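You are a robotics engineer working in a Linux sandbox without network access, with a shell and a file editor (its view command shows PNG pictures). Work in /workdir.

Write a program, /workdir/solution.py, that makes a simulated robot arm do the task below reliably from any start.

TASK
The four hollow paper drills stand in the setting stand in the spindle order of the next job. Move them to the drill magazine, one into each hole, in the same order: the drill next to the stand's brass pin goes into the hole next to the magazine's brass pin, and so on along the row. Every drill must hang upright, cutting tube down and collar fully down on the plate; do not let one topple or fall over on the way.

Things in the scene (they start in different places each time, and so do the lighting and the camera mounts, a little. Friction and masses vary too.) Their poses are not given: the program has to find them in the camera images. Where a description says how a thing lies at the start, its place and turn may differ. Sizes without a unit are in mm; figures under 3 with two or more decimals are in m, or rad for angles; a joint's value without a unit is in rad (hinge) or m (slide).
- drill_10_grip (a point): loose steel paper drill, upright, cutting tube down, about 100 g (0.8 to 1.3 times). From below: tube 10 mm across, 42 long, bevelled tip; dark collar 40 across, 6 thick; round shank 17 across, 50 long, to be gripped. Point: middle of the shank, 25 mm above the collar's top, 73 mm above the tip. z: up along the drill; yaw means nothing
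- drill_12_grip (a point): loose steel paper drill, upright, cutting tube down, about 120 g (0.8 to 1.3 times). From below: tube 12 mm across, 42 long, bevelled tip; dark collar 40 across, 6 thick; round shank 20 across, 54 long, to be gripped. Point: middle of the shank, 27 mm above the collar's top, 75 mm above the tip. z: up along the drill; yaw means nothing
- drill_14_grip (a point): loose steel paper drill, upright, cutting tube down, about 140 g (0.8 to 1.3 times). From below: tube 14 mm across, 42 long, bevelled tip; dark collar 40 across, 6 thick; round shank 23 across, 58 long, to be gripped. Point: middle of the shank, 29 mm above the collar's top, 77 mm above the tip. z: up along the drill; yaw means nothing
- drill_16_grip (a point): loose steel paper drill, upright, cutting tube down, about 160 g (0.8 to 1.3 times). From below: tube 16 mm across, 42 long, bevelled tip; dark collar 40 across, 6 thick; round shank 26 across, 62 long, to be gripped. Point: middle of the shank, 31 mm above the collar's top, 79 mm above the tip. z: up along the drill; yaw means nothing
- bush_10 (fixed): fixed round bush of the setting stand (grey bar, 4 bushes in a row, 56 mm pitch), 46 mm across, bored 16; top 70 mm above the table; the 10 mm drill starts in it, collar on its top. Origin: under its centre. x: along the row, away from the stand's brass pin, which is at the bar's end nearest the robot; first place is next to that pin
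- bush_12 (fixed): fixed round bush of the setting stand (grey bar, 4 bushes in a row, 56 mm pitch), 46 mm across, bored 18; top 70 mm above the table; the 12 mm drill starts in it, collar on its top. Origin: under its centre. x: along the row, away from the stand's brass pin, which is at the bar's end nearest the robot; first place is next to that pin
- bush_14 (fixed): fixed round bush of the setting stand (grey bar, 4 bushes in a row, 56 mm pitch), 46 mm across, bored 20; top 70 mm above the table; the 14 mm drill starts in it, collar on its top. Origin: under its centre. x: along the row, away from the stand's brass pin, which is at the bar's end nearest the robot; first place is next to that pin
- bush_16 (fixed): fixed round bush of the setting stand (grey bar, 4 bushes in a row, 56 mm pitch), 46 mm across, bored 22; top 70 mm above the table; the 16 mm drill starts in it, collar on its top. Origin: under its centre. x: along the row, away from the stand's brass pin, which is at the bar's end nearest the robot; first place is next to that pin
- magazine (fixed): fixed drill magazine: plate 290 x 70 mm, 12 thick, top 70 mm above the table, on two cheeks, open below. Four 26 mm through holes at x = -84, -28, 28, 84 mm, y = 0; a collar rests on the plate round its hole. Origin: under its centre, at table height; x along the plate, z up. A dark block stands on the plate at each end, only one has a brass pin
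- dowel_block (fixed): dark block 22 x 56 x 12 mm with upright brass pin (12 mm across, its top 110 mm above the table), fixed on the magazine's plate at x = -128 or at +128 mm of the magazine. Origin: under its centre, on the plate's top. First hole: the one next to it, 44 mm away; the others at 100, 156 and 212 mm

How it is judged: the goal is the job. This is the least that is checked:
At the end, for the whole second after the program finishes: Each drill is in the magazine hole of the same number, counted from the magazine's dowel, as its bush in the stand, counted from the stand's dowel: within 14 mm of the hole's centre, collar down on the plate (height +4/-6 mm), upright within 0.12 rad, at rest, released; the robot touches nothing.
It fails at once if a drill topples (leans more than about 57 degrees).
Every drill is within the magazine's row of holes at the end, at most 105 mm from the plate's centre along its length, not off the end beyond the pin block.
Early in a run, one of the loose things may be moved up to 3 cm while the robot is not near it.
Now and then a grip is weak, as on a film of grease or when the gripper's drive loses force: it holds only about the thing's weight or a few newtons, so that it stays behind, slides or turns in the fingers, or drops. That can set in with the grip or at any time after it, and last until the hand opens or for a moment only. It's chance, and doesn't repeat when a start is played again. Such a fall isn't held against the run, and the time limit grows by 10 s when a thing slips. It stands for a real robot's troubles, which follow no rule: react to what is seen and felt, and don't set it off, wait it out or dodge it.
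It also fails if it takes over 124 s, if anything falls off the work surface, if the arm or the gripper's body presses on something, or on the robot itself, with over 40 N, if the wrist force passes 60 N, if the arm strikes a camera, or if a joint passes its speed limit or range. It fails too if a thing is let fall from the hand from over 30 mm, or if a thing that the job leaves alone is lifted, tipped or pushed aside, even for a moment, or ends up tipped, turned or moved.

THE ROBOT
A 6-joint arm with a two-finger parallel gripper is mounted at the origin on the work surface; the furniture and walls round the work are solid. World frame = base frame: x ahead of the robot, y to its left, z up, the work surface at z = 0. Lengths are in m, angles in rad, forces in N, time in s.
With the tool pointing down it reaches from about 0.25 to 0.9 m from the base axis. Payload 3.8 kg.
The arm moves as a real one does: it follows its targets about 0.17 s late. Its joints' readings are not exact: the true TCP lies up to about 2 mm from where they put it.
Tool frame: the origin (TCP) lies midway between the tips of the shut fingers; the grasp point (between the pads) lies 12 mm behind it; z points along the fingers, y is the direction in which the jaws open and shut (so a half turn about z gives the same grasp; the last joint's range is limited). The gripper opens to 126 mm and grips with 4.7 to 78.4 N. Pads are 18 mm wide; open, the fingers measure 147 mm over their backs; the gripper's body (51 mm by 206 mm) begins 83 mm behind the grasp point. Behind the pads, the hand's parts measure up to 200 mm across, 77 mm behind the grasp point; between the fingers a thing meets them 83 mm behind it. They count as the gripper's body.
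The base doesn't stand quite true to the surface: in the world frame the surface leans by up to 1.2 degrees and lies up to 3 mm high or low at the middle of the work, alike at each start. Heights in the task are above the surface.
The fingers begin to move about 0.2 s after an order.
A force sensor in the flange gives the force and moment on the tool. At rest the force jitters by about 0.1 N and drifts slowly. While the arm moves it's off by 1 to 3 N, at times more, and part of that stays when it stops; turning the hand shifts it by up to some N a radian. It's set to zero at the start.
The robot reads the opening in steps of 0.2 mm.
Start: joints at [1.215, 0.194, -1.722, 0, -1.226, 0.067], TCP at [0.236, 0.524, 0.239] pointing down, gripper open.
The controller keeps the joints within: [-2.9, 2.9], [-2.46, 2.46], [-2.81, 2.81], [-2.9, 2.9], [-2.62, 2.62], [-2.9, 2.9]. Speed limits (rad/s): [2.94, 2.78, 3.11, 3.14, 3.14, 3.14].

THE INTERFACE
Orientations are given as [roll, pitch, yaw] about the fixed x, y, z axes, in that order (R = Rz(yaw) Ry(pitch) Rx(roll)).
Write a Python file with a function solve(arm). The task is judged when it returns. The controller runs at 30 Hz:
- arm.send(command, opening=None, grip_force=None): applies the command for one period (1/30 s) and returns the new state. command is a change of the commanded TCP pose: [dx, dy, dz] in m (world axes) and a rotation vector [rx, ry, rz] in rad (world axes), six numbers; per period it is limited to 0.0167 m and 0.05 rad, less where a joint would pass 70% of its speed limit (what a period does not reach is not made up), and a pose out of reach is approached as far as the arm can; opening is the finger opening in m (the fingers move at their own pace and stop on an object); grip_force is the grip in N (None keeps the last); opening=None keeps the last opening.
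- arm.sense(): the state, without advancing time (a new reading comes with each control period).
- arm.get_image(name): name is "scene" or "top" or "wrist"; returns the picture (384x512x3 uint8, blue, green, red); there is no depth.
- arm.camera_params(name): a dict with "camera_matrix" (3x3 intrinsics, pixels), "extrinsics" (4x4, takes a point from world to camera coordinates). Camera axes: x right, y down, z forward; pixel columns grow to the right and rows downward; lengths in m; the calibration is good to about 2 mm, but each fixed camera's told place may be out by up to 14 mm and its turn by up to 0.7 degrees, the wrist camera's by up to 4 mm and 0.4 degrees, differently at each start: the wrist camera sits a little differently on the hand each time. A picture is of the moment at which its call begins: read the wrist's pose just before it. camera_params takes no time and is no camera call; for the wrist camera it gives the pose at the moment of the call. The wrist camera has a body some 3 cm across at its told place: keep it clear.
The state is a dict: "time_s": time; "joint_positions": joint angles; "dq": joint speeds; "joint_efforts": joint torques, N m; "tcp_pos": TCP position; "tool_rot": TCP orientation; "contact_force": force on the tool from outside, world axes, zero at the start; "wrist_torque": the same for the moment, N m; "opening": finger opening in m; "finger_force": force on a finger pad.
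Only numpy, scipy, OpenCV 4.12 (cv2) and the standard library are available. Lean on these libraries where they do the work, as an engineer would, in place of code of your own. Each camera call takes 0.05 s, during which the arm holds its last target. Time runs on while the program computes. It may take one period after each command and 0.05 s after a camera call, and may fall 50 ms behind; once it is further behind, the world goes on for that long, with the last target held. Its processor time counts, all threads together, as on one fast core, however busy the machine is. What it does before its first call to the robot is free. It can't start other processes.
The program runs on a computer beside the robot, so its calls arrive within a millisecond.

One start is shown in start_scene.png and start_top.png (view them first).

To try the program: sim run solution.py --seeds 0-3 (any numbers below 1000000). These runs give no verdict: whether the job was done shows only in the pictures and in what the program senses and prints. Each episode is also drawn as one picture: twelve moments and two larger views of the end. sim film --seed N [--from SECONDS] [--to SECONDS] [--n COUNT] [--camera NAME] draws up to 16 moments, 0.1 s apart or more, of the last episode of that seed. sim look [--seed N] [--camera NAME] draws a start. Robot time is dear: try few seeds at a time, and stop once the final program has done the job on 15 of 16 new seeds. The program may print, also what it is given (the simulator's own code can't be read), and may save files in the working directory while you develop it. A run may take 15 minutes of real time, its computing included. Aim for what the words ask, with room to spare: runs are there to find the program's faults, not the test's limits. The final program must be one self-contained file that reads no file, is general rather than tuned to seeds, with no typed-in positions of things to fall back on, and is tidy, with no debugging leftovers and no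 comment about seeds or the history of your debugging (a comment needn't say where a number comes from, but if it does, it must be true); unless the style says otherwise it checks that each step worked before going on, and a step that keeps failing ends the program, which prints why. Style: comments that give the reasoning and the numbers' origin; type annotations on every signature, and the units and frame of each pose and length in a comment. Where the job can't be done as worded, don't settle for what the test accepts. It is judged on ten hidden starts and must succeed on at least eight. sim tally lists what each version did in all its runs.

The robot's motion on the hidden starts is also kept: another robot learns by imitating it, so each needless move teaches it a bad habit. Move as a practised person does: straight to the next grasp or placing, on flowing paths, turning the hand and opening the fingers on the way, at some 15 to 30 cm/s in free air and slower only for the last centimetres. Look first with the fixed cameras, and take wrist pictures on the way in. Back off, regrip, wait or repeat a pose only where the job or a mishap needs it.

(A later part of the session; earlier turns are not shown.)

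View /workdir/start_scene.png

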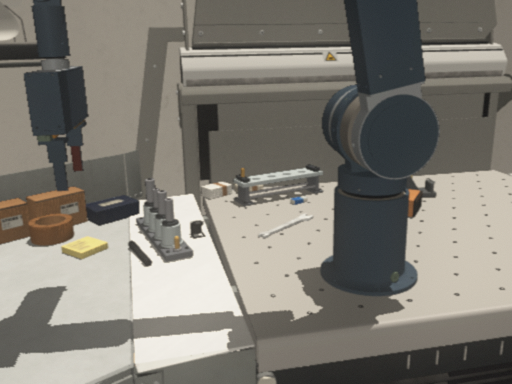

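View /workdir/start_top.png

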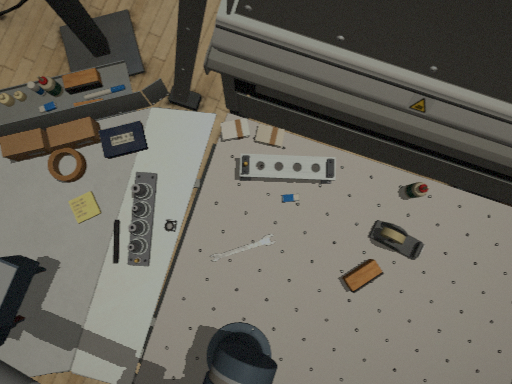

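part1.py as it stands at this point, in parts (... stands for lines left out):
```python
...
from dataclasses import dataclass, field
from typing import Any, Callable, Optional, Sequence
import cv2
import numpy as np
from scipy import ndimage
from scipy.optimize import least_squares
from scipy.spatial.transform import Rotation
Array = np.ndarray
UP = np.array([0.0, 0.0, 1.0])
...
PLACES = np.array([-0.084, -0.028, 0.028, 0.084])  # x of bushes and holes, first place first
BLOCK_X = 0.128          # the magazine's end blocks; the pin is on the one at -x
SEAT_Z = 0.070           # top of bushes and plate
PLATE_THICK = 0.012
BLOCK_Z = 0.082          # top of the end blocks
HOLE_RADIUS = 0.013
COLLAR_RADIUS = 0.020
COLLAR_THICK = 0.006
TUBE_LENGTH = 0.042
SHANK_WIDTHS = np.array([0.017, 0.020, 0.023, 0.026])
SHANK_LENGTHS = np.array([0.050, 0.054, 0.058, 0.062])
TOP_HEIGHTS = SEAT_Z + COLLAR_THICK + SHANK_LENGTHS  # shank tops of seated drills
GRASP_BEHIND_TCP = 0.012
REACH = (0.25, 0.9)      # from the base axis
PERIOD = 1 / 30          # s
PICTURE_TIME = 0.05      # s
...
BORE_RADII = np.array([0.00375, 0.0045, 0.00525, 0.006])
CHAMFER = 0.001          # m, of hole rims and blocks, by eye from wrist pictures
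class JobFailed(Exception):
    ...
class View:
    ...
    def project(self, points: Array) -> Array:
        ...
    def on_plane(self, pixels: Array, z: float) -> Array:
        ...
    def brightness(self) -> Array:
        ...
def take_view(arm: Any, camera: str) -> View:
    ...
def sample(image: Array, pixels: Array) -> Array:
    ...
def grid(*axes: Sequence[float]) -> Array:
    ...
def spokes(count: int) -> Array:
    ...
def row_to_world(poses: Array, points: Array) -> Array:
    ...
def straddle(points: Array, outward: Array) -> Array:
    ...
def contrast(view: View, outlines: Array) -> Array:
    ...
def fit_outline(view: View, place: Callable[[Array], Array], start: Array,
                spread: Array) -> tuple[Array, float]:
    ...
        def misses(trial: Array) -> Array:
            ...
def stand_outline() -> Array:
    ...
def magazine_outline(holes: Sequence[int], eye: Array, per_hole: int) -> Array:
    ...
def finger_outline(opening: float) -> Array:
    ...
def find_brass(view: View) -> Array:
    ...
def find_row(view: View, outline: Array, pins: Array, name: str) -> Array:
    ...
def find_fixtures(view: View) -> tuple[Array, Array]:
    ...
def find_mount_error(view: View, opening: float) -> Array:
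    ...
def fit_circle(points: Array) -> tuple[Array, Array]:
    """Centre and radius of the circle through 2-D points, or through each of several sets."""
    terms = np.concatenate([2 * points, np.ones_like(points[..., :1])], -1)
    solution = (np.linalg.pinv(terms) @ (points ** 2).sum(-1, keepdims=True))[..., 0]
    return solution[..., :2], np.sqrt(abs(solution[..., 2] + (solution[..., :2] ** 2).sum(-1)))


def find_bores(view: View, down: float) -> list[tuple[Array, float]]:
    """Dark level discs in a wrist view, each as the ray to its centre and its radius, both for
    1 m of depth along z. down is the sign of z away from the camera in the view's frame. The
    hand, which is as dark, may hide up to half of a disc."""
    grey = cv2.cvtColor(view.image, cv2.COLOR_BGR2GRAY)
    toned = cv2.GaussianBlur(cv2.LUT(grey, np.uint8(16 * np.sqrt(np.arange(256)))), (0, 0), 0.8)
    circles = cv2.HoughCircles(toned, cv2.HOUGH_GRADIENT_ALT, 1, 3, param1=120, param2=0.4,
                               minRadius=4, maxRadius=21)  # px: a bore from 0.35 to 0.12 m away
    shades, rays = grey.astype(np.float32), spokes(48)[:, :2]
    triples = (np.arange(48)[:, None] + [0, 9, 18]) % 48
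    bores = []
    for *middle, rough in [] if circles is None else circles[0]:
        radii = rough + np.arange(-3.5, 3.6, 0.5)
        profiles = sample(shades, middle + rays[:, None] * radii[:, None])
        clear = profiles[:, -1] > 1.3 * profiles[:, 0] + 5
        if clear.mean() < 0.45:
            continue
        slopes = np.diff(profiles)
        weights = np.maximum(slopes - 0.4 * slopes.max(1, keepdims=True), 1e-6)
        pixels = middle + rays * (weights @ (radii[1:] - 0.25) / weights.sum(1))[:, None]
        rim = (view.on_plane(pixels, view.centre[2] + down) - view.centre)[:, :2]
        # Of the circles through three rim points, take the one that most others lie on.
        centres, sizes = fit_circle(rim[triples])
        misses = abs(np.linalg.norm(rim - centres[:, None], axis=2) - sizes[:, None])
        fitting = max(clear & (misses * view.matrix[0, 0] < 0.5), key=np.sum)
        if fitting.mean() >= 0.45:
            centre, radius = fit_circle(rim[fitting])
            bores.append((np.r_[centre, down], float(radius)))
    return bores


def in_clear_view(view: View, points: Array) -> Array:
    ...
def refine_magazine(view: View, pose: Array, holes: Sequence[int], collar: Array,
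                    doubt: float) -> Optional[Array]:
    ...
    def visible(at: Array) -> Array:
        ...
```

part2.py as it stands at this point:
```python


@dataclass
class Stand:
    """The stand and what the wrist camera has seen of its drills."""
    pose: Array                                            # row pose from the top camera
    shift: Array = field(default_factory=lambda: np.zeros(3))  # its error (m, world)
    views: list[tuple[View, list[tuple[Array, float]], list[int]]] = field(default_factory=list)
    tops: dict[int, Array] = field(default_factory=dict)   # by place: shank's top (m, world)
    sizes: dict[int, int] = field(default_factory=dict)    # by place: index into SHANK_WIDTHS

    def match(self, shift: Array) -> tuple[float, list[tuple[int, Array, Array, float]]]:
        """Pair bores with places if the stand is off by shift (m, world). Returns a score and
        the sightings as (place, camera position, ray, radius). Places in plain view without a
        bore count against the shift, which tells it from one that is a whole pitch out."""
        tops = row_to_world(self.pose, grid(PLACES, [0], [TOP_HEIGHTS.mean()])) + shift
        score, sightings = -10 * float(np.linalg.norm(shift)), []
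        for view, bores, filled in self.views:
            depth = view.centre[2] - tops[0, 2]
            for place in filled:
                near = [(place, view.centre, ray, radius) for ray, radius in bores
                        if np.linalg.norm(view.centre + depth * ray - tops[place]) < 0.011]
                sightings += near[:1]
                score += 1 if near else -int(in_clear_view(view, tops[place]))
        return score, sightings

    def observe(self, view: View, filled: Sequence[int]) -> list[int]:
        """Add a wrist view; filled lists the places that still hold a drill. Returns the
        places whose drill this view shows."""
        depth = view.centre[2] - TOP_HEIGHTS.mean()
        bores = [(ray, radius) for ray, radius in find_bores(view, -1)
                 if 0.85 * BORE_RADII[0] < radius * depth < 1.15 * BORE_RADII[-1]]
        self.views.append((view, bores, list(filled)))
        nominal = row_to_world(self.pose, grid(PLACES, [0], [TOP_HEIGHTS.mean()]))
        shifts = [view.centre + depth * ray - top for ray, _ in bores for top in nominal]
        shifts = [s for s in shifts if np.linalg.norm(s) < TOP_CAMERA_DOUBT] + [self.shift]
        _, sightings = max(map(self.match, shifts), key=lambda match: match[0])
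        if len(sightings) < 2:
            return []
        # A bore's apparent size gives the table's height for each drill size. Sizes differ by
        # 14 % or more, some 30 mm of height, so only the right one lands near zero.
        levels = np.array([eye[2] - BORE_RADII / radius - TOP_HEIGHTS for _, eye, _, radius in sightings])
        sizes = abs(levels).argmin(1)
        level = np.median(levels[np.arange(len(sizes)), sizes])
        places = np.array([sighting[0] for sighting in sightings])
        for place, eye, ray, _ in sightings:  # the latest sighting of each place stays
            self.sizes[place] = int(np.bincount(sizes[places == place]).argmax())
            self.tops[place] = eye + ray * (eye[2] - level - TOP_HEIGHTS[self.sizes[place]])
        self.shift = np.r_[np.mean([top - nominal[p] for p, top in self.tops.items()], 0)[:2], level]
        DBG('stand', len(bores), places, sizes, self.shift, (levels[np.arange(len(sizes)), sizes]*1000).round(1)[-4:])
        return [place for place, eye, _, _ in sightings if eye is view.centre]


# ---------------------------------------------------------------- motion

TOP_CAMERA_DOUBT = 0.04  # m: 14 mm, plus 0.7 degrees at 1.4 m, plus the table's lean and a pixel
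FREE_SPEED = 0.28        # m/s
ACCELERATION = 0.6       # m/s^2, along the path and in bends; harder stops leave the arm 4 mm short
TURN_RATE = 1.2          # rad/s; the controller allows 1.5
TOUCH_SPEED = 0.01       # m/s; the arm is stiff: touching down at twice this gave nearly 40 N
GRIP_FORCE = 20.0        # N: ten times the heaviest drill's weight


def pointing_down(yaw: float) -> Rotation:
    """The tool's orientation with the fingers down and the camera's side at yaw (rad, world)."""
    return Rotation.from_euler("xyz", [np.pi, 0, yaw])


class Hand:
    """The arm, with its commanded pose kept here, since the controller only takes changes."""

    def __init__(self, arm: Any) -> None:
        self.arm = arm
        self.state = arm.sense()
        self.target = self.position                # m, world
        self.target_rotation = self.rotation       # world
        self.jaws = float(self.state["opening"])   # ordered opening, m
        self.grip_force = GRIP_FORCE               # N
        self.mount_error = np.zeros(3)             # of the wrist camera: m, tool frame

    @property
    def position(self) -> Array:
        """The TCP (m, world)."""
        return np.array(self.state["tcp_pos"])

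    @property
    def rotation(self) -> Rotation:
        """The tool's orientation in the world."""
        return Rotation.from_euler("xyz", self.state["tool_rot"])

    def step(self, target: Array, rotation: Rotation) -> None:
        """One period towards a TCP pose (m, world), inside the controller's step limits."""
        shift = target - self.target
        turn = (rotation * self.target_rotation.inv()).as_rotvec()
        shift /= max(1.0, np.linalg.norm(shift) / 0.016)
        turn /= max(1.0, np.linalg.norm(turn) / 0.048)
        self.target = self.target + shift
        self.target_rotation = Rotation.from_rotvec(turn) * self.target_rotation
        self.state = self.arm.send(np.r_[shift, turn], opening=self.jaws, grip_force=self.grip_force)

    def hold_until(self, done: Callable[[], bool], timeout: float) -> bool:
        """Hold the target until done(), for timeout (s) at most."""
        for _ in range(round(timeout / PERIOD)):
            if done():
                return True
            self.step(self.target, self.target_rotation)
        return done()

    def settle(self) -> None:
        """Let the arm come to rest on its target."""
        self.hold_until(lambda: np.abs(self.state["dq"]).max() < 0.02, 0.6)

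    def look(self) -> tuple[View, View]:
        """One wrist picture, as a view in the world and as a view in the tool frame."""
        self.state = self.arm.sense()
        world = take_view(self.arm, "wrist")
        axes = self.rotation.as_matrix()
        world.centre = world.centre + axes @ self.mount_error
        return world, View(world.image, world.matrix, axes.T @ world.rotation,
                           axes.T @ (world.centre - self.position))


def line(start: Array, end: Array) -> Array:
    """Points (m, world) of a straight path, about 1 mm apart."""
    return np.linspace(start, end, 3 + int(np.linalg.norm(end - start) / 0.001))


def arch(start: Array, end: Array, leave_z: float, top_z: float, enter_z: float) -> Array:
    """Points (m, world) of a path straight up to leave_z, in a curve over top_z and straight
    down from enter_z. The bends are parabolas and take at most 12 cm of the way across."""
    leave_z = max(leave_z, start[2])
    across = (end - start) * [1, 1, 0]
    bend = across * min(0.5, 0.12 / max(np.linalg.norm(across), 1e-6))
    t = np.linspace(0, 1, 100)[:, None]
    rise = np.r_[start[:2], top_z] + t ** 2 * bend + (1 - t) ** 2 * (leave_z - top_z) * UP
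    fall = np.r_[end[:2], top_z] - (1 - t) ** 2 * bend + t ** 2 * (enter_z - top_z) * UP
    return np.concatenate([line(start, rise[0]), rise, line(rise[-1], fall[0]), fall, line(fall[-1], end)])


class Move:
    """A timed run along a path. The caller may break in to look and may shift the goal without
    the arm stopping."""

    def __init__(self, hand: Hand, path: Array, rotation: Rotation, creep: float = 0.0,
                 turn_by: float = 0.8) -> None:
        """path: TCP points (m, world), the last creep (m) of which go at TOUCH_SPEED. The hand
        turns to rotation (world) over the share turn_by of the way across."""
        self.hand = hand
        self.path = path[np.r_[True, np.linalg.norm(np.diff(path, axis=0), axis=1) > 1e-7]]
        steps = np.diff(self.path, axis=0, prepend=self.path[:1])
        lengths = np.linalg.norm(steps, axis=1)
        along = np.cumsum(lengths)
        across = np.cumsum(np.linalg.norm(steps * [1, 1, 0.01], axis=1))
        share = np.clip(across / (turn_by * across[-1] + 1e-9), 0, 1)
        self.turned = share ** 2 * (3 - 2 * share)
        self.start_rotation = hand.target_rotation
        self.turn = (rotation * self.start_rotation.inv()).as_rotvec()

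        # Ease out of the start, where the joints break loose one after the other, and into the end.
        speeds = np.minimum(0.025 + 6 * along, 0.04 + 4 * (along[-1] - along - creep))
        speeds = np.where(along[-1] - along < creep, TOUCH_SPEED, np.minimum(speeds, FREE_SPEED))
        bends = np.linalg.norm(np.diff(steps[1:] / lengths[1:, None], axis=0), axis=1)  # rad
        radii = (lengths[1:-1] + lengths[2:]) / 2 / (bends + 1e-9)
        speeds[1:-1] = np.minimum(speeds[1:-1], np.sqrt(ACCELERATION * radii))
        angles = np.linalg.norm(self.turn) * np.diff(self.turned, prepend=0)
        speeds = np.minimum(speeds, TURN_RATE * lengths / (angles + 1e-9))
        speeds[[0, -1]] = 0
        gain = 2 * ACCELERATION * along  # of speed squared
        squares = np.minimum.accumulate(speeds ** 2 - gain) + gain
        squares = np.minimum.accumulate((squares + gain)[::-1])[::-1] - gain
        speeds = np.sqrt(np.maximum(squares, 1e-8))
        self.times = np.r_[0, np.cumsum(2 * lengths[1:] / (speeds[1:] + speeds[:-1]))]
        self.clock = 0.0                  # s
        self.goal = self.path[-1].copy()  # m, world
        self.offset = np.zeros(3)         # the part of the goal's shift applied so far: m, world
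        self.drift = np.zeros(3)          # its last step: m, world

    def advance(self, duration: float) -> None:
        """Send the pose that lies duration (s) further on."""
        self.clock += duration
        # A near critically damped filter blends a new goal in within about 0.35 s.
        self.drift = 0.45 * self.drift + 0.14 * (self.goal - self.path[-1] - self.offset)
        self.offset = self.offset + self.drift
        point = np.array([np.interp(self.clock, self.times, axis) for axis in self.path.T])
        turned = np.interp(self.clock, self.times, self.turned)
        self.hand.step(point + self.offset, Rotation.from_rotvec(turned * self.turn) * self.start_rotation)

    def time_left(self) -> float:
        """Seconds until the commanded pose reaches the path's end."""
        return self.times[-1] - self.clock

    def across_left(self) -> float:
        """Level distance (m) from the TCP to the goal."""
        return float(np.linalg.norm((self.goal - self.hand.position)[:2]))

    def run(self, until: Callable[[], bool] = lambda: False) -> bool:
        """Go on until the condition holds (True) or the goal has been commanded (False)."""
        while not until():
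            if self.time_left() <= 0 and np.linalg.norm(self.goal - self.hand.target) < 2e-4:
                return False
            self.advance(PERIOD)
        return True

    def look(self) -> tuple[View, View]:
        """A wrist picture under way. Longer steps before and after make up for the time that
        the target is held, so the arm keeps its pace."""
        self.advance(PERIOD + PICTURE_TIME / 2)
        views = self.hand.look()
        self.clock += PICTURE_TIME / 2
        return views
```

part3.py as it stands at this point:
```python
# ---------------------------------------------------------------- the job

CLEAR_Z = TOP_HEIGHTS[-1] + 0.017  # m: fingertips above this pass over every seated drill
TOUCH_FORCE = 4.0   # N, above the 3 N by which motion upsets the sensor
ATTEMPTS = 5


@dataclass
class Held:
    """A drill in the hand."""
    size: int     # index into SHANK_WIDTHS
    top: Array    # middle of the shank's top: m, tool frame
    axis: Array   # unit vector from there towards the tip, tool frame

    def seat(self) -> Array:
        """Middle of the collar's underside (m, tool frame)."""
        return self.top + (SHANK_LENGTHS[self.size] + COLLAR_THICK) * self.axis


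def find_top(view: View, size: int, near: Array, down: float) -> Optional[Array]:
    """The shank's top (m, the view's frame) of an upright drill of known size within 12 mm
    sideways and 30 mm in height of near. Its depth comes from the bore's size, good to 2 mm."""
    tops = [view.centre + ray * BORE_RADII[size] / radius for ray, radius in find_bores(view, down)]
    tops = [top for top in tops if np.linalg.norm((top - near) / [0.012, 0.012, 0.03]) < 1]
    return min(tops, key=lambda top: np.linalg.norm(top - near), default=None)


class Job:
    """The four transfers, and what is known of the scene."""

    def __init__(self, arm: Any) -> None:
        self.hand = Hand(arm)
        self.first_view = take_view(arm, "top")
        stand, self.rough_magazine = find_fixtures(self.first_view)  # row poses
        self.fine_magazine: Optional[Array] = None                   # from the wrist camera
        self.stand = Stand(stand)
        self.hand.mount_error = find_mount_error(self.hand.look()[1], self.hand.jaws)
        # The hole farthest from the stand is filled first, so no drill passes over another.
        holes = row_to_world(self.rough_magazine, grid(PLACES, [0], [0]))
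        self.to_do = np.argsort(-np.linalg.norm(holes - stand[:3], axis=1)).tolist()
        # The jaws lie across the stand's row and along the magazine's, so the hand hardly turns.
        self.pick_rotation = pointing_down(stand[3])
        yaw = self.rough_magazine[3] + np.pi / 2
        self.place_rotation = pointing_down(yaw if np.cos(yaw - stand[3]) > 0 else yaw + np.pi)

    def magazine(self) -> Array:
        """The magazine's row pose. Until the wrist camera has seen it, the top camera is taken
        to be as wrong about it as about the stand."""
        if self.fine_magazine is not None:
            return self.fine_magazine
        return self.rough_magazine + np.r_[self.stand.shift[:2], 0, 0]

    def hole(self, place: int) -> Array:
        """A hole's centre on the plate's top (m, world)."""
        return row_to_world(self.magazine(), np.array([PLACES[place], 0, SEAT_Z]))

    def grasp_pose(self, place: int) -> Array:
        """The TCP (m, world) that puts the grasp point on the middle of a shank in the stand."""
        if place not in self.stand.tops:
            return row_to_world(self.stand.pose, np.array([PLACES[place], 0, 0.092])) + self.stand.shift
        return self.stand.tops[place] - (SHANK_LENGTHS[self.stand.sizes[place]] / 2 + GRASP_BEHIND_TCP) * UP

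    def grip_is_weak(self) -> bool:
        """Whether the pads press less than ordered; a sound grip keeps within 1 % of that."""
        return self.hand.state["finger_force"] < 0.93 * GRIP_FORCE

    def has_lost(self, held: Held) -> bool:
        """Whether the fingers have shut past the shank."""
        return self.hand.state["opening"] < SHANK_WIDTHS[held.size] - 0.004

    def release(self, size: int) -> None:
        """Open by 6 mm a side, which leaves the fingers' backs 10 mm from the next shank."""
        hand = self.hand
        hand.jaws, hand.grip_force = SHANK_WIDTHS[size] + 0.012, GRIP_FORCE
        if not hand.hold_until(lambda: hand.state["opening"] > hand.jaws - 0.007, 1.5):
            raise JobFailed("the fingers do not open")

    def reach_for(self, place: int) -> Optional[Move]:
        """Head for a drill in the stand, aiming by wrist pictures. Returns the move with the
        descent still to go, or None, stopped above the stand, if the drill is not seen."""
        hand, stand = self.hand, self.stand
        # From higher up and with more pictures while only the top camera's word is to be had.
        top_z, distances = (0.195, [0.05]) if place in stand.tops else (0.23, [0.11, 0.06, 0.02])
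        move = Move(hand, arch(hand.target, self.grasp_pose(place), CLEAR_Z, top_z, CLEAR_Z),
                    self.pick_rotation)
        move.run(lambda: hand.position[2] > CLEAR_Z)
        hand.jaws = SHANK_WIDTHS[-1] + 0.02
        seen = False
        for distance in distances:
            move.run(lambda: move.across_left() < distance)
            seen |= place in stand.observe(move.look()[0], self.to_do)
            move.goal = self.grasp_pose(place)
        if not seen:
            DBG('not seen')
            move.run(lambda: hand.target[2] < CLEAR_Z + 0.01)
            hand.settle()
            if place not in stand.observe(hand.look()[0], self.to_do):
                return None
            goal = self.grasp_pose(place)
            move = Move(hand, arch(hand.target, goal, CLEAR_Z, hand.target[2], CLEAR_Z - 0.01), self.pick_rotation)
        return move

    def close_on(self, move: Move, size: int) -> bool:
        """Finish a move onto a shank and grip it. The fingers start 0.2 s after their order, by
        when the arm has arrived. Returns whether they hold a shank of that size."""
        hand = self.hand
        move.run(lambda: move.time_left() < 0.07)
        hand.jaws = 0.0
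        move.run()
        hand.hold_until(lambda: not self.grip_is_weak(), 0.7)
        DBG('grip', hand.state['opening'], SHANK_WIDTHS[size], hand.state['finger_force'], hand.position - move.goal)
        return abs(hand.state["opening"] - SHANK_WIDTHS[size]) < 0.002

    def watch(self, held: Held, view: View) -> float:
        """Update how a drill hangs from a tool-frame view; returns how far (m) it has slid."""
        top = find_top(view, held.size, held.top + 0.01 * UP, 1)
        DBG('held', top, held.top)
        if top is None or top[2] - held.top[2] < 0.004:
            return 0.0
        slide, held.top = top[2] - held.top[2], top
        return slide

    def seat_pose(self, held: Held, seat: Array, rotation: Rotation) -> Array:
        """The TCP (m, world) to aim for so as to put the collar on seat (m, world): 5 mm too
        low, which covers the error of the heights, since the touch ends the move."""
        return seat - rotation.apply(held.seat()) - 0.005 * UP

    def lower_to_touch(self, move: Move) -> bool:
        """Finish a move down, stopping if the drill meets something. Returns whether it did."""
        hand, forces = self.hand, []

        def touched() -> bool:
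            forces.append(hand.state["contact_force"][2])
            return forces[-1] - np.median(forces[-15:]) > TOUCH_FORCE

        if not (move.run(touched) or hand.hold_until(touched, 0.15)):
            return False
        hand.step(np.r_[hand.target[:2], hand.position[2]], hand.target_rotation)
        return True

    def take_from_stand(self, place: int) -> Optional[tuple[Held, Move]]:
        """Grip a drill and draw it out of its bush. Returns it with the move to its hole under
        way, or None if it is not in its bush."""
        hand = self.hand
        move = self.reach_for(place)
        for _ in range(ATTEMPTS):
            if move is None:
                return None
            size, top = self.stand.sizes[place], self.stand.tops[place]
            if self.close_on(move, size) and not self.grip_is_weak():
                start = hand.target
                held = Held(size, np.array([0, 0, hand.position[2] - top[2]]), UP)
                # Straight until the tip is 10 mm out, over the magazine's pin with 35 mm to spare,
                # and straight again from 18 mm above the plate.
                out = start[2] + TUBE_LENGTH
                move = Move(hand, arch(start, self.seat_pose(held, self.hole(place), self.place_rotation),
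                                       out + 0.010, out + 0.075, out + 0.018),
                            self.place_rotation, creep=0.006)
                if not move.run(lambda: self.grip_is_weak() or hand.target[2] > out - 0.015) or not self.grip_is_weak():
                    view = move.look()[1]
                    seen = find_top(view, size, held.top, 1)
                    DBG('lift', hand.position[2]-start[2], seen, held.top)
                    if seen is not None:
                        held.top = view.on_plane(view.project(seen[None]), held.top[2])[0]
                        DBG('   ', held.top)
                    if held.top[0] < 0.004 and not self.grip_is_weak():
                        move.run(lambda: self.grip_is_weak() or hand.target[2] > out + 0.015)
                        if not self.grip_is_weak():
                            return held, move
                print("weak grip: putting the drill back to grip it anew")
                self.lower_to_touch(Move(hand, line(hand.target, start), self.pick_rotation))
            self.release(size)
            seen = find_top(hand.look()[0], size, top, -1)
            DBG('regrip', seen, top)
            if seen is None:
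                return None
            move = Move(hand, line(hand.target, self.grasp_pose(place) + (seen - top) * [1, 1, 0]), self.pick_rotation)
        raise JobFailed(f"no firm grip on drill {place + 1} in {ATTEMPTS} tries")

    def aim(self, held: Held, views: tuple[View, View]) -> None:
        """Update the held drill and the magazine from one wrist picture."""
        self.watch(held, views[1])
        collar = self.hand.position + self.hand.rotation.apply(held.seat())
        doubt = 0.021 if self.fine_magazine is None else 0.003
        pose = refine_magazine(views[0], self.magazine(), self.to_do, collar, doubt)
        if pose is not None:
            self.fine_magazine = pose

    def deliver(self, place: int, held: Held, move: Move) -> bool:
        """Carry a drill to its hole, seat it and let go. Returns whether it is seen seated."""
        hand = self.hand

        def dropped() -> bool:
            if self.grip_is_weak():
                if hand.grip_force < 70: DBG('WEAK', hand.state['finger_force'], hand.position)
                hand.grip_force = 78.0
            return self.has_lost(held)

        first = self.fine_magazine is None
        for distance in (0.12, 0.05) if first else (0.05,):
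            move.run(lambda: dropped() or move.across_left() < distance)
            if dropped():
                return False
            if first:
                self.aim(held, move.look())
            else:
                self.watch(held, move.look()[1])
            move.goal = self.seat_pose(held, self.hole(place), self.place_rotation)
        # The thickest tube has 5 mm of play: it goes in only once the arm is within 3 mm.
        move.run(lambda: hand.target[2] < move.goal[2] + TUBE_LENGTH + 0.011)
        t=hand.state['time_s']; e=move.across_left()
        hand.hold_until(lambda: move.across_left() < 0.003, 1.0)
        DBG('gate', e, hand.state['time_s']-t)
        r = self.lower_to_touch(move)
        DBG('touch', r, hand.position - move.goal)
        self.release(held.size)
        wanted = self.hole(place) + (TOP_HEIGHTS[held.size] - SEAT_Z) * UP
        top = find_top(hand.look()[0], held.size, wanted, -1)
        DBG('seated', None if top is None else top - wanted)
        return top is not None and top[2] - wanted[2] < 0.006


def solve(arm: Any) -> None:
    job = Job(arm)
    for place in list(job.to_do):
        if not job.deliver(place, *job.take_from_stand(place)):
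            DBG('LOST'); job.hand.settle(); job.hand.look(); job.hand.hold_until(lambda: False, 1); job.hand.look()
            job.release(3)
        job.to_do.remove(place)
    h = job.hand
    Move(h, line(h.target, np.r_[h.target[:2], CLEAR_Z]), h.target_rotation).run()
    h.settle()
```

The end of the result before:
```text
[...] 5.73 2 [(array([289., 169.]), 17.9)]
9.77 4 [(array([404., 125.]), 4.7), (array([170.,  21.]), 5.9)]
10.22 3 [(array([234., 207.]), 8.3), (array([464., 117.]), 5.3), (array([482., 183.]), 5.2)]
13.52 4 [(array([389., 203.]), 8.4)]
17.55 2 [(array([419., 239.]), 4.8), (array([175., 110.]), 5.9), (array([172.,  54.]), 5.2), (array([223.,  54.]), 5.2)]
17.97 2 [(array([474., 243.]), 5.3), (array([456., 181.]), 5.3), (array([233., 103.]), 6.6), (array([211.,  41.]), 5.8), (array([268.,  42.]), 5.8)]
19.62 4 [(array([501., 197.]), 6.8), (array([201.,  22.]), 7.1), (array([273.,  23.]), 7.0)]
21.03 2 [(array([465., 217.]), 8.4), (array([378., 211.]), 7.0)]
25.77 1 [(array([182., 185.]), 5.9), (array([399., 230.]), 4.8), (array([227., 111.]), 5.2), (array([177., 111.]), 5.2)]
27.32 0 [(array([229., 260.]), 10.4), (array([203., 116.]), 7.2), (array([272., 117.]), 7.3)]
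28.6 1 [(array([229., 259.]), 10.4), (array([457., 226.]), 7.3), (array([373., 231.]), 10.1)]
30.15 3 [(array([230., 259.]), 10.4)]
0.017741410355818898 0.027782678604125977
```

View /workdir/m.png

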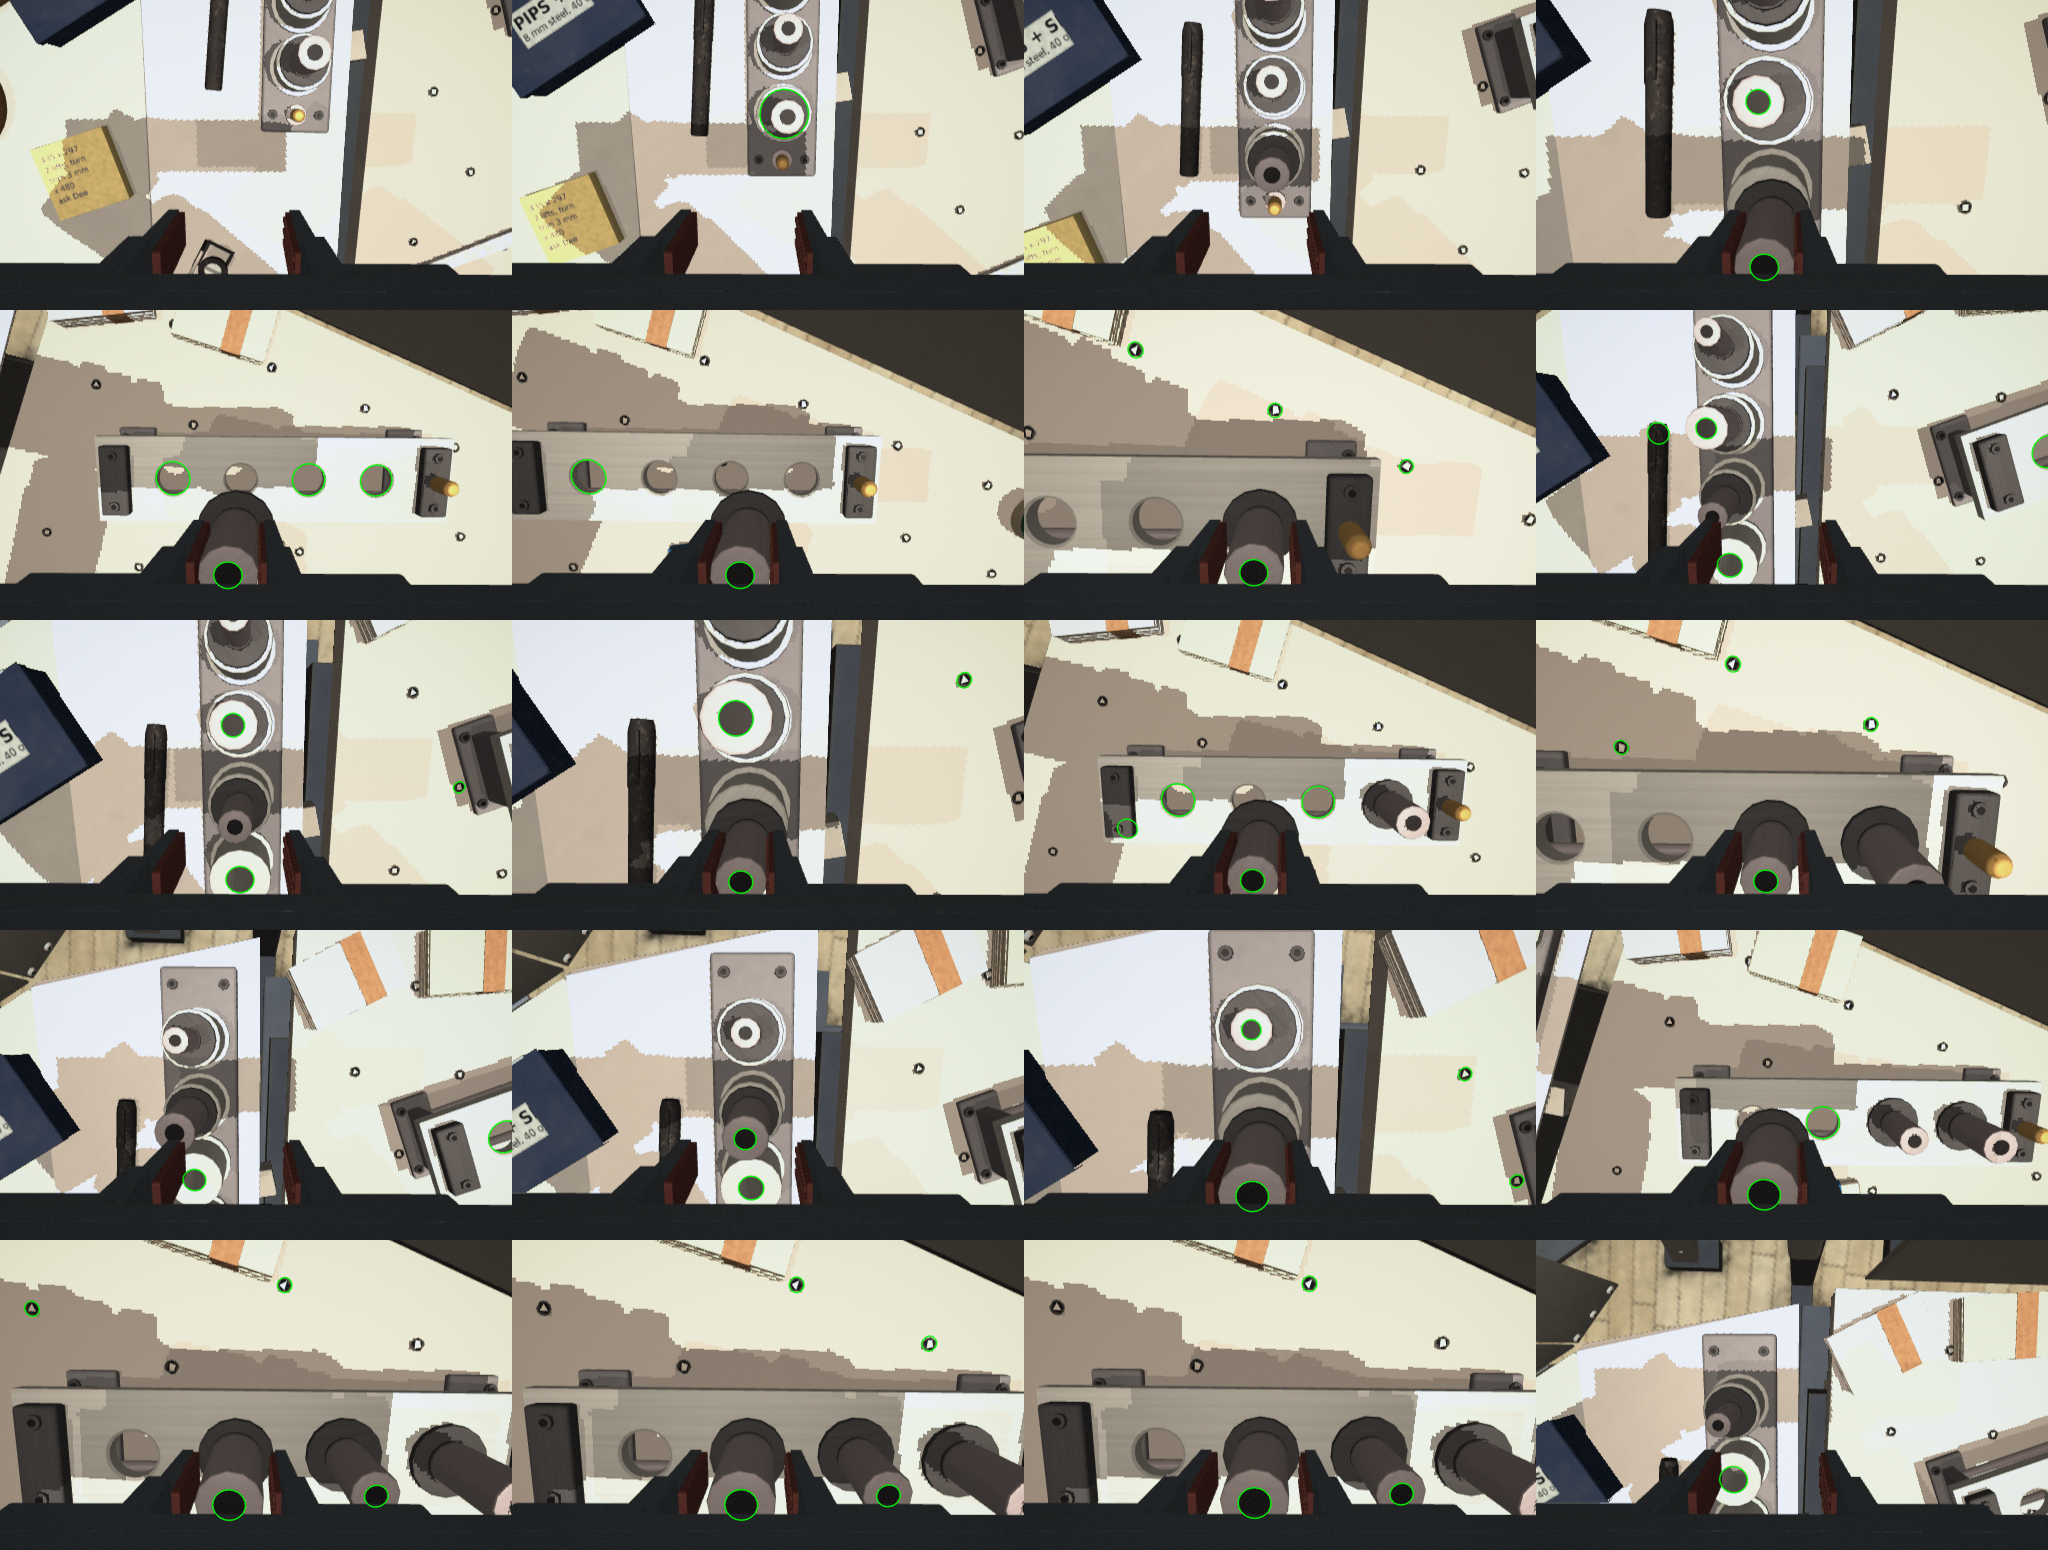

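```bash
cd /workdir; python3 - <<'E'
s=open('part1.py').read()
a=s.index('    grey = cv2.cvtColor(view.image, cv2.COLOR_BGR2GRAY)\n    toned');b=s.index('    shades, rays = ')
s=s[:a]+"    grey = cv2.cvtColor(view.image, cv2.COLOR_BGR2GRAY)\n"+s[b:]
s=s.replace("for *middle, rough in [] if circles is None else circles[0]:","for *middle, rough in rough_discs(grey):")
s=s.replace("""            bores.append((np.r_[centre, down], float(radius)))""","""            if all(np.linalg.norm(centre - ray[:2]) > size for ray, size in bores):
                bores.append((np.r_[centre, down], float(radius)))""")
s=s.replace('def find_bores','''def rough_discs(grey: Array) -> list[Array]:
    """[column, row, radius] in px of what may be bores, from 0.35 to 0.12 m away: whole ones
    show as blobs, and the Hough transform adds near ones that are partly hidden."""
    params = cv2.SimpleBlobDetector_Params()
    params.minThreshold, params.maxThreshold, params.thresholdStep = 16, 144, 8
    params.minArea, params.maxArea = 50, 1400
    params.minConvexity, params.minInertiaRatio = 0.9, 0.4
    discs = [np.r_[blob.pt, blob.size / 2] for blob in cv2.SimpleBlobDetector_create(params).detect(grey)]
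    toned = cv2.GaussianBlur(cv2.LUT(grey, np.uint8(16 * np.sqrt(np.arange(256)))), (0, 0), 0.8)
    arcs = cv2.HoughCircles(toned, cv2.HOUGH_GRADIENT_ALT, 1, 3, param1=120, param2=0.4,
                            minRadius=8, maxRadius=21)
    return discs + ([] if arcs is None else list(arcs[0]))


def find_bores''')
open('part1.py','w').write(s)

s=open('part2.py').read()
a=s.index("        for place, eye, ray, _ in sightings:");b=s.index("        self.shift = np.r_")
s=s[:a]+'''        for place, eye, ray, radius in sightings:  # the latest, and nearest, of each place stays
            size = self.sizes[place] = int(np.bincount(sizes[places == place]).argmax())
            depth = eye[2] - level - TOP_HEIGHTS[size]
            self.tops[place] = eye + ray * np.clip(BORE_RADII[size] / radius, depth - 0.004, depth + 0.004)
'''+s[b:]
s=s.replace("DBG('stand', len(bores), places, sizes,","DBG('stand', len(bores), places[-4:], sizes[-4:],")
a=s.index("        # Ease out of");b=s.index("        bends = ")
s=s[:a]+'''        # Ease into the end; a move that ends in a touch also enters its hole at half speed.
        left = along[-1] - along
        speeds = np.minimum(FREE_SPEED, 0.04 + 4 * (left - creep))
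        if creep:
            speeds[left < 0.06] = np.minimum(speeds[left < 0.06], FREE_SPEED / 2)
            speeds[left < creep] = TOUCH_SPEED
'''+s[b:]
s=s.replace('''        self.drift = np.zeros(3)          # its last step: m, world
''','''        self.drift = np.zeros(3)          # its last step: m, world
        # Rising from rest, the elbow breaks loose last, which pulls the hand some 4 mm towards
        # the base for half a second. Aiming that far outwards keeps the rise straight.
        rising = np.interp(0.03, along, self.path[:, 2]) > self.path[0, 2] + 0.029
        self.lean = rising * 0.004 * path[0] * [1, 1, 0] / np.linalg.norm(path[0, :2])  # m, world
''').replace('''        turned = np.interp''','''        point += self.lean * np.interp(self.clock, [0.05, 0.2, 0.35, 0.7], [0, 1, 1, 0])
        turned = np.interp''')
open('part2.py','w').write(s)

s=open('part3.py').read()
s=s.replace('''class Job:''','''def find_held(view: View, held: Held) -> Optional[Held]:
    """How a drill hangs now, from a tool-frame view: the bore gives the shank's top, and the
    front of the collar how far the drill has swung between the pads."""
    top = find_top(view, held.size, held.top + 0.012 * UP, 1)
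    if top is None:
        return None
    front = spokes(48)[spokes(48)[:, 0] > 0.7]

    def swung(angle: float) -> Held:
        return Held(held.size, top, np.array([np.sin(angle), 0, np.cos(angle)]))

    def collar(angle: Array) -> Array:
        return straddle(swung(angle[0]).seat() + COLLAR_RADIUS * front, 0.001 * front)

    angles = grid(np.linspace(-0.2, 0.2, 41))
    scores = contrast(view, np.array([collar(angle) for angle in angles])) - abs(angles[:, 0])
    angle, share = fit_outline(view, collar, angles[scores.argmax()], np.array([0.05]))
    DBG('held', top, held.top, angle, share)
    return swung(angle[0] if share > 0.6 else 0.0)


class Job:''')
a=s.index("    def watch(");b=s.index("    def seat_pose")
s=s[:a]+s[b:]
s=s.replace("(0.195, [0.05]) if place in stand.tops else (0.23, [0.11, 0.06, 0.02])","(0.195, [0.02]) if stand.tops else (0.23, [0.11, 0.06, 0.02])")
a=s.index("                if not move.run(lambda: self.grip_is_weak() or hand.target[2] > out - 0.015)");b=s.index('                print("weak grip')
s=s[:a]+'''                if self.draw_out(held, move):
                    return held, move
'''+s[b:]
s=s.replace("    def take_from_stand",'''    def draw_out(self, held: Held, move: Move) -> bool:
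        """Run a move until the tube is about to leave its bush, the last moment at which a poor
        grip can safely be renewed. Returns whether the drill comes along firmly."""
        hand, start_z = self.hand, self.hand.position[2]
        move.run(lambda: self.grip_is_weak() or hand.position[2] > start_z + 0.005)
        if self.grip_is_weak():
            return False
        top = find_top(move.look()[1], held.size, held.top, 1)
        DBG('lift', hand.position[2]-start_z, hand.target[2]-start_z, top, held.top)
        if top is not None and top[2] > held.top[2] + 0.005:
            return False
        move.run(lambda: self.grip_is_weak() or hand.target[2] > start_z + TUBE_LENGTH + 0.01)
        return not self.grip_is_weak()

    def take_from_stand''')
a=s.index("    def aim(");b=s.index("def solve")
s=s[:a]+'''    def aim(self, held: Held, views: tuple[View, View], survey: bool) -> Held:
        """How the drill hangs, from a wrist picture; with survey, also renew the magazine's pose."""
        held = find_held(views[1], held) or held
        if survey:
            collar = self.hand.position + self.hand.rotation.apply(held.seat())
            doubt = 0.021 if self.fine_magazine is None else 0.003
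            pose = refine_magazine(views[0], self.magazine(), self.to_do, collar, doubt)
            if pose is not None:
                self.fine_magazine = pose
        return held

    def is_seated(self, place: int, size: int) -> bool:
        """Whether the wrist camera shows the drill's top where it is with the collar down."""
        wanted = self.hole(place) + (TOP_HEIGHTS[size] - SEAT_Z) * UP
        top = find_top(self.hand.look()[0], size, wanted, -1)
        DBG('seated', None if top is None else top - wanted)
        return top is not None and top[2] - wanted[2] < 0.006

    def deliver(self, place: int, held: Held, move: Move) -> None:
        """Carry a drill to its hole and set it down; returns early if it falls from the hand."""
        hand = self.hand

        def dropped() -> bool:
            if self.grip_is_weak():
                if hand.grip_force < 70: DBG('WEAK', hand.state['finger_force'], hand.position)
                hand.grip_force = 78.0
            return self.has_lost(held)

        survey = self.fine_magazine is None
        for distance in (0.12, 0.05) if survey else (0.05,):
            move.run(lambda: dropped() or move.across_left() < distance)
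            if dropped():
                return
            held = self.aim(held, move.look(), survey)
            move.goal = self.seat_pose(held, self.hole(place), self.place_rotation)
        for _ in range(ATTEMPTS):
            # With the tip 15 mm above the plate the arm can still stop. It goes on only if it is
            # about to be centred: the thickest tube has 5 mm of play.
            hover = move.goal + (TUBE_LENGTH + 0.02) * UP
            move.run(lambda: dropped() or hand.position[2] < hover[2])
            DBG('gate', move.across_left(), hand.position[2]-hover[2])
            if self.fine_magazine is not None and move.across_left() < 0.006:
                touched = self.lower_to_touch(move)
                DBG('touch', touched, hand.position - move.goal)
                if touched and hand.position[2] < move.goal[2] + 0.01 or self.is_seated(place, held.size):
                    return
            if self.has_lost(held):
                return
            print(f"drill {place + 1} is not over its hole: aiming again")
            Move(hand, line(hand.target, hover + 0.015 * UP), self.place_rotation).run()
            hand.settle()
            held = self.aim(held, hand.look(), True)
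            goal, height = self.seat_pose(held, self.hole(place), self.place_rotation), hand.target[2]
            move = Move(hand, arch(hand.target, goal, height, height, height - 0.005),
                        self.place_rotation, creep=0.006)
        raise JobFailed(f"drill {place + 1} does not go into its hole")


'''+s[b:]
s=s.replace('''        if not job.deliver(place, *job.take_from_stand(place)):
''','''        held, move = job.take_from_stand(place)
        job.deliver(place, held, move)
        job.release(held.size)
        if not job.is_seated(place, held.size):
''')
open('part3.py','w').write(s)
E
cat part1.py part2.py part3.py dbg.py > dev.py; sim run dev.py --seeds 7-9 | tee out.txt
```

```text
seed 7: ran (30.75 s)
  peaks (forces smoothed over 0.04 s; joint_speed as a share of its limit): {'wrist_N': 14.49, 'joint_speed': 0.39}
  printed:
    0.05 stand 0.9381326 0.36640435 [ 0.516  -0.183   0.      4.7773]
    0.05 magazine 0.943857 0.41322902 [0.5271 0.4644 0.     0.0747]
    0.10 mount [-0.0002  0.0006  0.0008] 0.8393
    2.02 stand 4 [3 2] [2 1] [-0.002   0.0012  0.0091] [ 5.  13.2]
    2.20 stand 3 [3 2 3 2] [2 1 2 1] [-0.0017  0.0008  0.0073] [ 5.  13.2  9.5 -3.1]
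    2.38 stand 2 [3 2 3 2] [2 1 2 1] [-0.0019  0.0012  0.0036] [ 9.5 -3.1  0.6  2.1]
    3.25 grip 0.0226 0.023 20.0007 [0.001  0.0011 0.0022]
    3.70 lift 0.01 0.0509 [ 0.0011 -0.0005 -0.0403] [ 0.      0.     -0.0388]
    5.48 held [ 0.0011 -0.0005 -0.0405] [ 0.      0.     -0.0388] [-0.0439] 1.0
    5.48 mag [ 0.5169 -0.1782 -0.0018  4.8041] 0.8 60
    5.73 held [ 0.0011 -0.0005 -0.0403] [ 0.0011 -0.0005 -0.0405] [-0.0429] 1.0
    5.73 mag [ 0.5179 -0.1781 -0.0017  4.8044] 0.7297 74
    6.10 gate 0.0025 -0.0029
    6.80 touch True [0.0009 0.0006 0.0062]
    7.12 seated [0.003  0.0003 0.0003]
    9.87 stand 1 [2 3 2 2] [1 2 1 1] [-0.0021  0.0012  0.0021] [-3.1  0.6  2.1 -0.1]
    10.73 grip 0.0196 0.02 20.1311 [0.0003 0.0017 0.0019]
    11.18 lift 0.0109 0.0512 [ 0.0017 -0.0006 -0.0398] [ 0.      0.     -0.0371]
    13.10 held [ 0.0018 -0.0006 -0.0399] [ 0.      0.     -0.0371] [-0.0377] 1.0
    13.47 gate 0.0027 -0.003
    14.20 touch True [0.0009 0.0002 0.0059]
    14.52 seated [0.0029 0.     0.0006]
    17.17 stand 1 [3 2 2 1] [2 1 1 3] [-0.0022  0.0008  0.0021] [ 0.6  2.1 -0.1  2.1]
    18.03 grip 0.0255 0.026 20.001 [0.0008 0.0008 0.0018]
    18.48 lift 0.0114 0.0513 [ 0.0006 -0.0007 -0.0427] [ 0.      0.     -0.0412]
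    18.72 WEAK 16.1022 [0.4462 0.2645 0.1652]
    20.30 held [ 0.0007 -0.0005 -0.0385] [ 0.      0.     -0.0412] [-0.0472] 1.0
    20.67 gate 0.0027 -0.0041
    21.30 touch True [0.0006 0.0001 0.0069]
    21.62 seated [ 0.0033 -0.0004  0.0016]
    24.13 stand 1 [2 2 1 0] [1 1 3 0] [-0.0024  0.0005  0.0021] [ 2.1 -0.1  2.1  2.4]
    25.03 grip 0.0164 0.017 19.9991 [0.0003 0.0015 0.0019]
    25.48 lift 0.0116 0.0512 [ 0.0018 -0.0006 -0.0377] [ 0.      0.     -0.0351]
    27.20 held [ 0.0021 -0.0006 -0.0381] [ 0.      0.     -0.0351] [-0.0416] 0.7692
    27.60 gate 0.0042 -0.0043
    28.17 touch True [0.0008 0.0001 0.0072]
    28.48 seated [ 0.0028 -0.0001  0.0016]
    data/r_674610.pkl
      ff 18.72 20.0->16.1 op 25.5 z 0.165
      ff 18.75 16.1->11.1 op 25.8 z 0.171
      ff 18.78 11.1->10.1 op 25.8 z 0.176
      ff 18.82 10.1->78.0 op 24.9 z 0.181
seed 8: ran (30.12 s, 0.05 s of it while the program computed)
  peaks (forces smoothed over 0.04 s; joint_speed as a share of its limit): {'wrist_N': 15.71, 'joint_speed': 0.29}
  printed:
    0.05 stand 0.8539781 0.41015938 [ 0.5364 -0.1272  0.      1.5757]
    0.10 magazine 0.85370725 0.45824048 [0.6526 0.5097 0.     4.9267]
    0.15 mount [0.0004 0.0011 0.0002] 0.8571
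    1.70 stand 2 [0 1] [1 3] [ 0.0018 -0.0007 -0.0113] [-10.6 -12.1]
    1.88 stand 3 [0 1 0 1] [1 3 1 3] [ 0.0007  0.0026 -0.0113] [-10.6 -12.1 -15.7  -4. ]
    2.03 stand 3 [0 1 0 1] [1 3 1 3] [ 0.0008  0.0043 -0.0088] [-15.7  -4.   -7.   -2.6]
    2.93 grip 0.0196 0.02 20.1304 [0.0009 0.0002 0.0019]
    3.38 lift 0.0116 0.0513 [ 0.002  -0.0003 -0.0486] [ 0.      0.     -0.0371]
    5.13 held [ 0.0021 -0.0003 -0.0489] [ 0.      0.     -0.0371] [-0.0392] 1.0
    5.13 mag [ 0.539  -0.118  -0.0026  1.5386] 0.6023 88
    5.42 held [ 0.0021 -0.0003 -0.0488] [ 0.0021 -0.0003 -0.0489] [-0.0383] 1.0
    5.42 mag [ 0.5406 -0.1179 -0.0018  1.542 ] 0.625 80
    5.72 gate 0.003 -0.003
    6.42 touch True [ 0.0008 -0.      0.006 ]
    6.73 seated [ 0.0028 -0.0003  0.0007]
    9.38 stand 4 [1 1 2 3] [3 3 0 2] [ 0.0012  0.0059 -0.007 ] [-2.6 -2.1 -8.9 -0.8]
    10.25 grip 0.0255 0.026 19.9974 [0.0004 0.0013 0.0018]
    10.70 lift 0.0109 0.0513 [ 0.0019 -0.0004 -0.0473] [ 0.      0.     -0.0412]
    12.45 held [ 0.0018 -0.0003 -0.0473] [ 0.      0.     -0.0412] [-0.0355] 1.0
    12.82 gate 0.0038 -0.001
    13.52 touch True [0.001  0.0001 0.0061]
    13.83 seated [ 0.0032 -0.0001  0.001 ]
    16.22 stand 2 [2 3 2 3] [0 2 0 2] [ 0.0005  0.0064 -0.007 ] [-8.9 -0.8 -7.8 -4.2]
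    17.15 grip 0.0164 0.017 20.0002 [0.0004 0.0014 0.0018]
    weak grip: putting the drill back to grip it anew
    18.03 regrip [0.5379 0.2541 0.1281] [0.534  0.2529 0.1182]
    18.43 grip 0.0164 0.017 20.1323 [-0.0023  0.0002 -0.0008]
    18.85 lift 0.0087 0.0468 [ 0.003  -0.0006 -0.048 ] [ 0.      0.     -0.0378]
    20.40 held [ 0.0026 -0.0002 -0.048 ] [ 0.      0.     -0.0378] [-0.0366] 1.0
    20.77 gate 0.0013 -0.0028
    21.40 touch True [0.0009 0.0003 0.0068]
    21.72 seated [0.0029 0.0001 0.002 ]
    23.93 stand 2 [3 2 3 3] [2 0 2 2] [ 0.0002  0.0068 -0.0067] [-0.8 -7.8 -4.2 -6.3]
    24.83 grip 0.0226 0.023 20.0004 [0.0005 0.0013 0.0018]
    25.28 lift 0.0099 0.0513 [ 0.0018 -0.0003 -0.0463] [ 0.      0.     -0.0392]
    26.60 held [ 0.0019 -0.0003 -0.0466] [ 0.      0.     -0.0392] [-0.0369] 0.8462
    26.97 gate 0.0012 -0.0043
    27.53 touch True [0.0007 0.0005 0.0072]
    27.85 seated [0.0028 0.0003 0.0019]
    data/r_728223.pkl
      ff 17.32 20.0->14.9 op 16.6 z 0.083
      ff 17.35 14.9->6.1 op 16.9 z 0.083
      ff 17.38 6.1->4.8 op 16.9 z 0.083
seed 9: ran (33.05 s)
  peaks (forces smoothed over 0.04 s; joint_speed as a share of its limit): {'wrist_N': 16.79, 'joint_speed': 0.31}
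  printed:
    0.05 stand 0.90669674 0.33216035 [ 0.5594 -0.2919  0.      4.5679]
    0.05 magazine 0.9958498 0.43343154 [ 0.6342 -0.4741  0.     -0.03  ]
    0.10 mount [-0.0007 -0.0019  0.0003] 0.8929
    1.45 stand 4 [0 1] [3 1] [-0.0161 -0.0147 -0.0078] [ -0.1 -15.6]
    1.73 stand 3 [0 1 0 1] [3 1 3 1] [-0.0164 -0.0115 -0.0087] [ -0.1 -15.6  -3.4 -14.1]
    1.92 stand 2 [0 1 0 1] [3 1 3 1] [-0.0157 -0.009  -0.002 ] [ -3.4 -14.1   3.3  -0.7]
    2.78 grip 0.0255 0.026 19.9992 [0.0009 0.0007 0.0019]
    3.23 lift 0.0116 0.0512 [ 0.0003 -0.0004 -0.0456] [ 0.      0.     -0.0411]
    5.65 held [ 0.0007 -0.0003 -0.0463] [ 0.      0.     -0.0411] [-0.0346] 1.0
    5.65 mag [ 0.5615 -0.2464 -0.0034  1.4744] 0.6364 88
    5.93 held [ 0.0006 -0.0004 -0.0461] [ 0.0007 -0.0003 -0.0463] [-0.0341] 1.0
    5.93 mag [ 0.5625 -0.246  -0.0032  1.4769] 0.7317 82
    6.30 gate 0.0029 -0.0032
    6.93 touch True [ 0.0005 -0.0002  0.0065]
    7.25 seated [ 0.0022 -0.0005  0.0013]
    10.53 stand 2 [0 1 1 2] [3 1 1 2] [-0.0158 -0.007  -0.0006] [ 3.3 -0.7 -0.3 -0.5]
    11.40 grip 0.0196 0.02 20.1273 [0.0003 0.0014 0.0018]
    11.85 lift 0.0113 0.0513 [ 0.0015 -0.0004 -0.0428] [ 0.      0.     -0.0372]
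    14.30 held [ 0.0016 -0.0003 -0.043 ] [ 0.      0.     -0.0372] [-0.0334] 1.0
    14.67 gate 0.0026 -0.0037
    15.27 touch True [ 0.0005 -0.0001  0.0069]
    15.58 seated [ 0.0027 -0.0004  0.0026]
    18.63 stand 3 [1 2 2 3] [1 2 2 0] [-0.0158 -0.0058 -0.0008] [-0.3 -0.5 -0.8 -3.6]
    19.50 grip 0.0226 0.023 20.0009 [0.0004 0.0014 0.0017]
    19.95 lift 0.0108 0.0514 [ 0.0012 -0.0003 -0.0442] [ 0.      0.     -0.0393]
    22.13 held [ 0.0012 -0.0003 -0.0442] [ 0.      0.     -0.0393] [-0.0314] 1.0
    22.50 gate 0.0027 -0.0022
    23.10 touch True [ 0.0004 -0.0001  0.007 ]
    23.42 seated [ 0.0025 -0.0005  0.0022]
    26.20 stand 1 [2 2 3 3] [2 2 0 0] [-0.0161 -0.0055 -0.0008] [-0.5 -0.8 -3.6 -4.3]
    27.13 grip 0.0164 0.017 19.9998 [0.0004 0.0014 0.0017]
    27.58 lift 0.0104 0.0514 [ 0.0019 -0.0003 -0.043 ] [ 0.      0.     -0.0353]
    29.53 held [ 0.0017 -0.0004 -0.0425] [ 0.      0.     -0.0353] [-0.0328] 0.8462
    29.90 gate 0.0033 -0.0036
    30.47 touch True [0.0007 0.0005 0.0074]
    30.78 seated [0.0028 0.     0.0031]
    data/r_924028.pkl
seed 7 drawn, picture: /workdir/pics/film_10_7.png
seed 8 drawn, picture: /workdir/pics/film_10_8.png
seed 9 drawn, picture: /workdir/pics/film_10_9.png
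3 run
```

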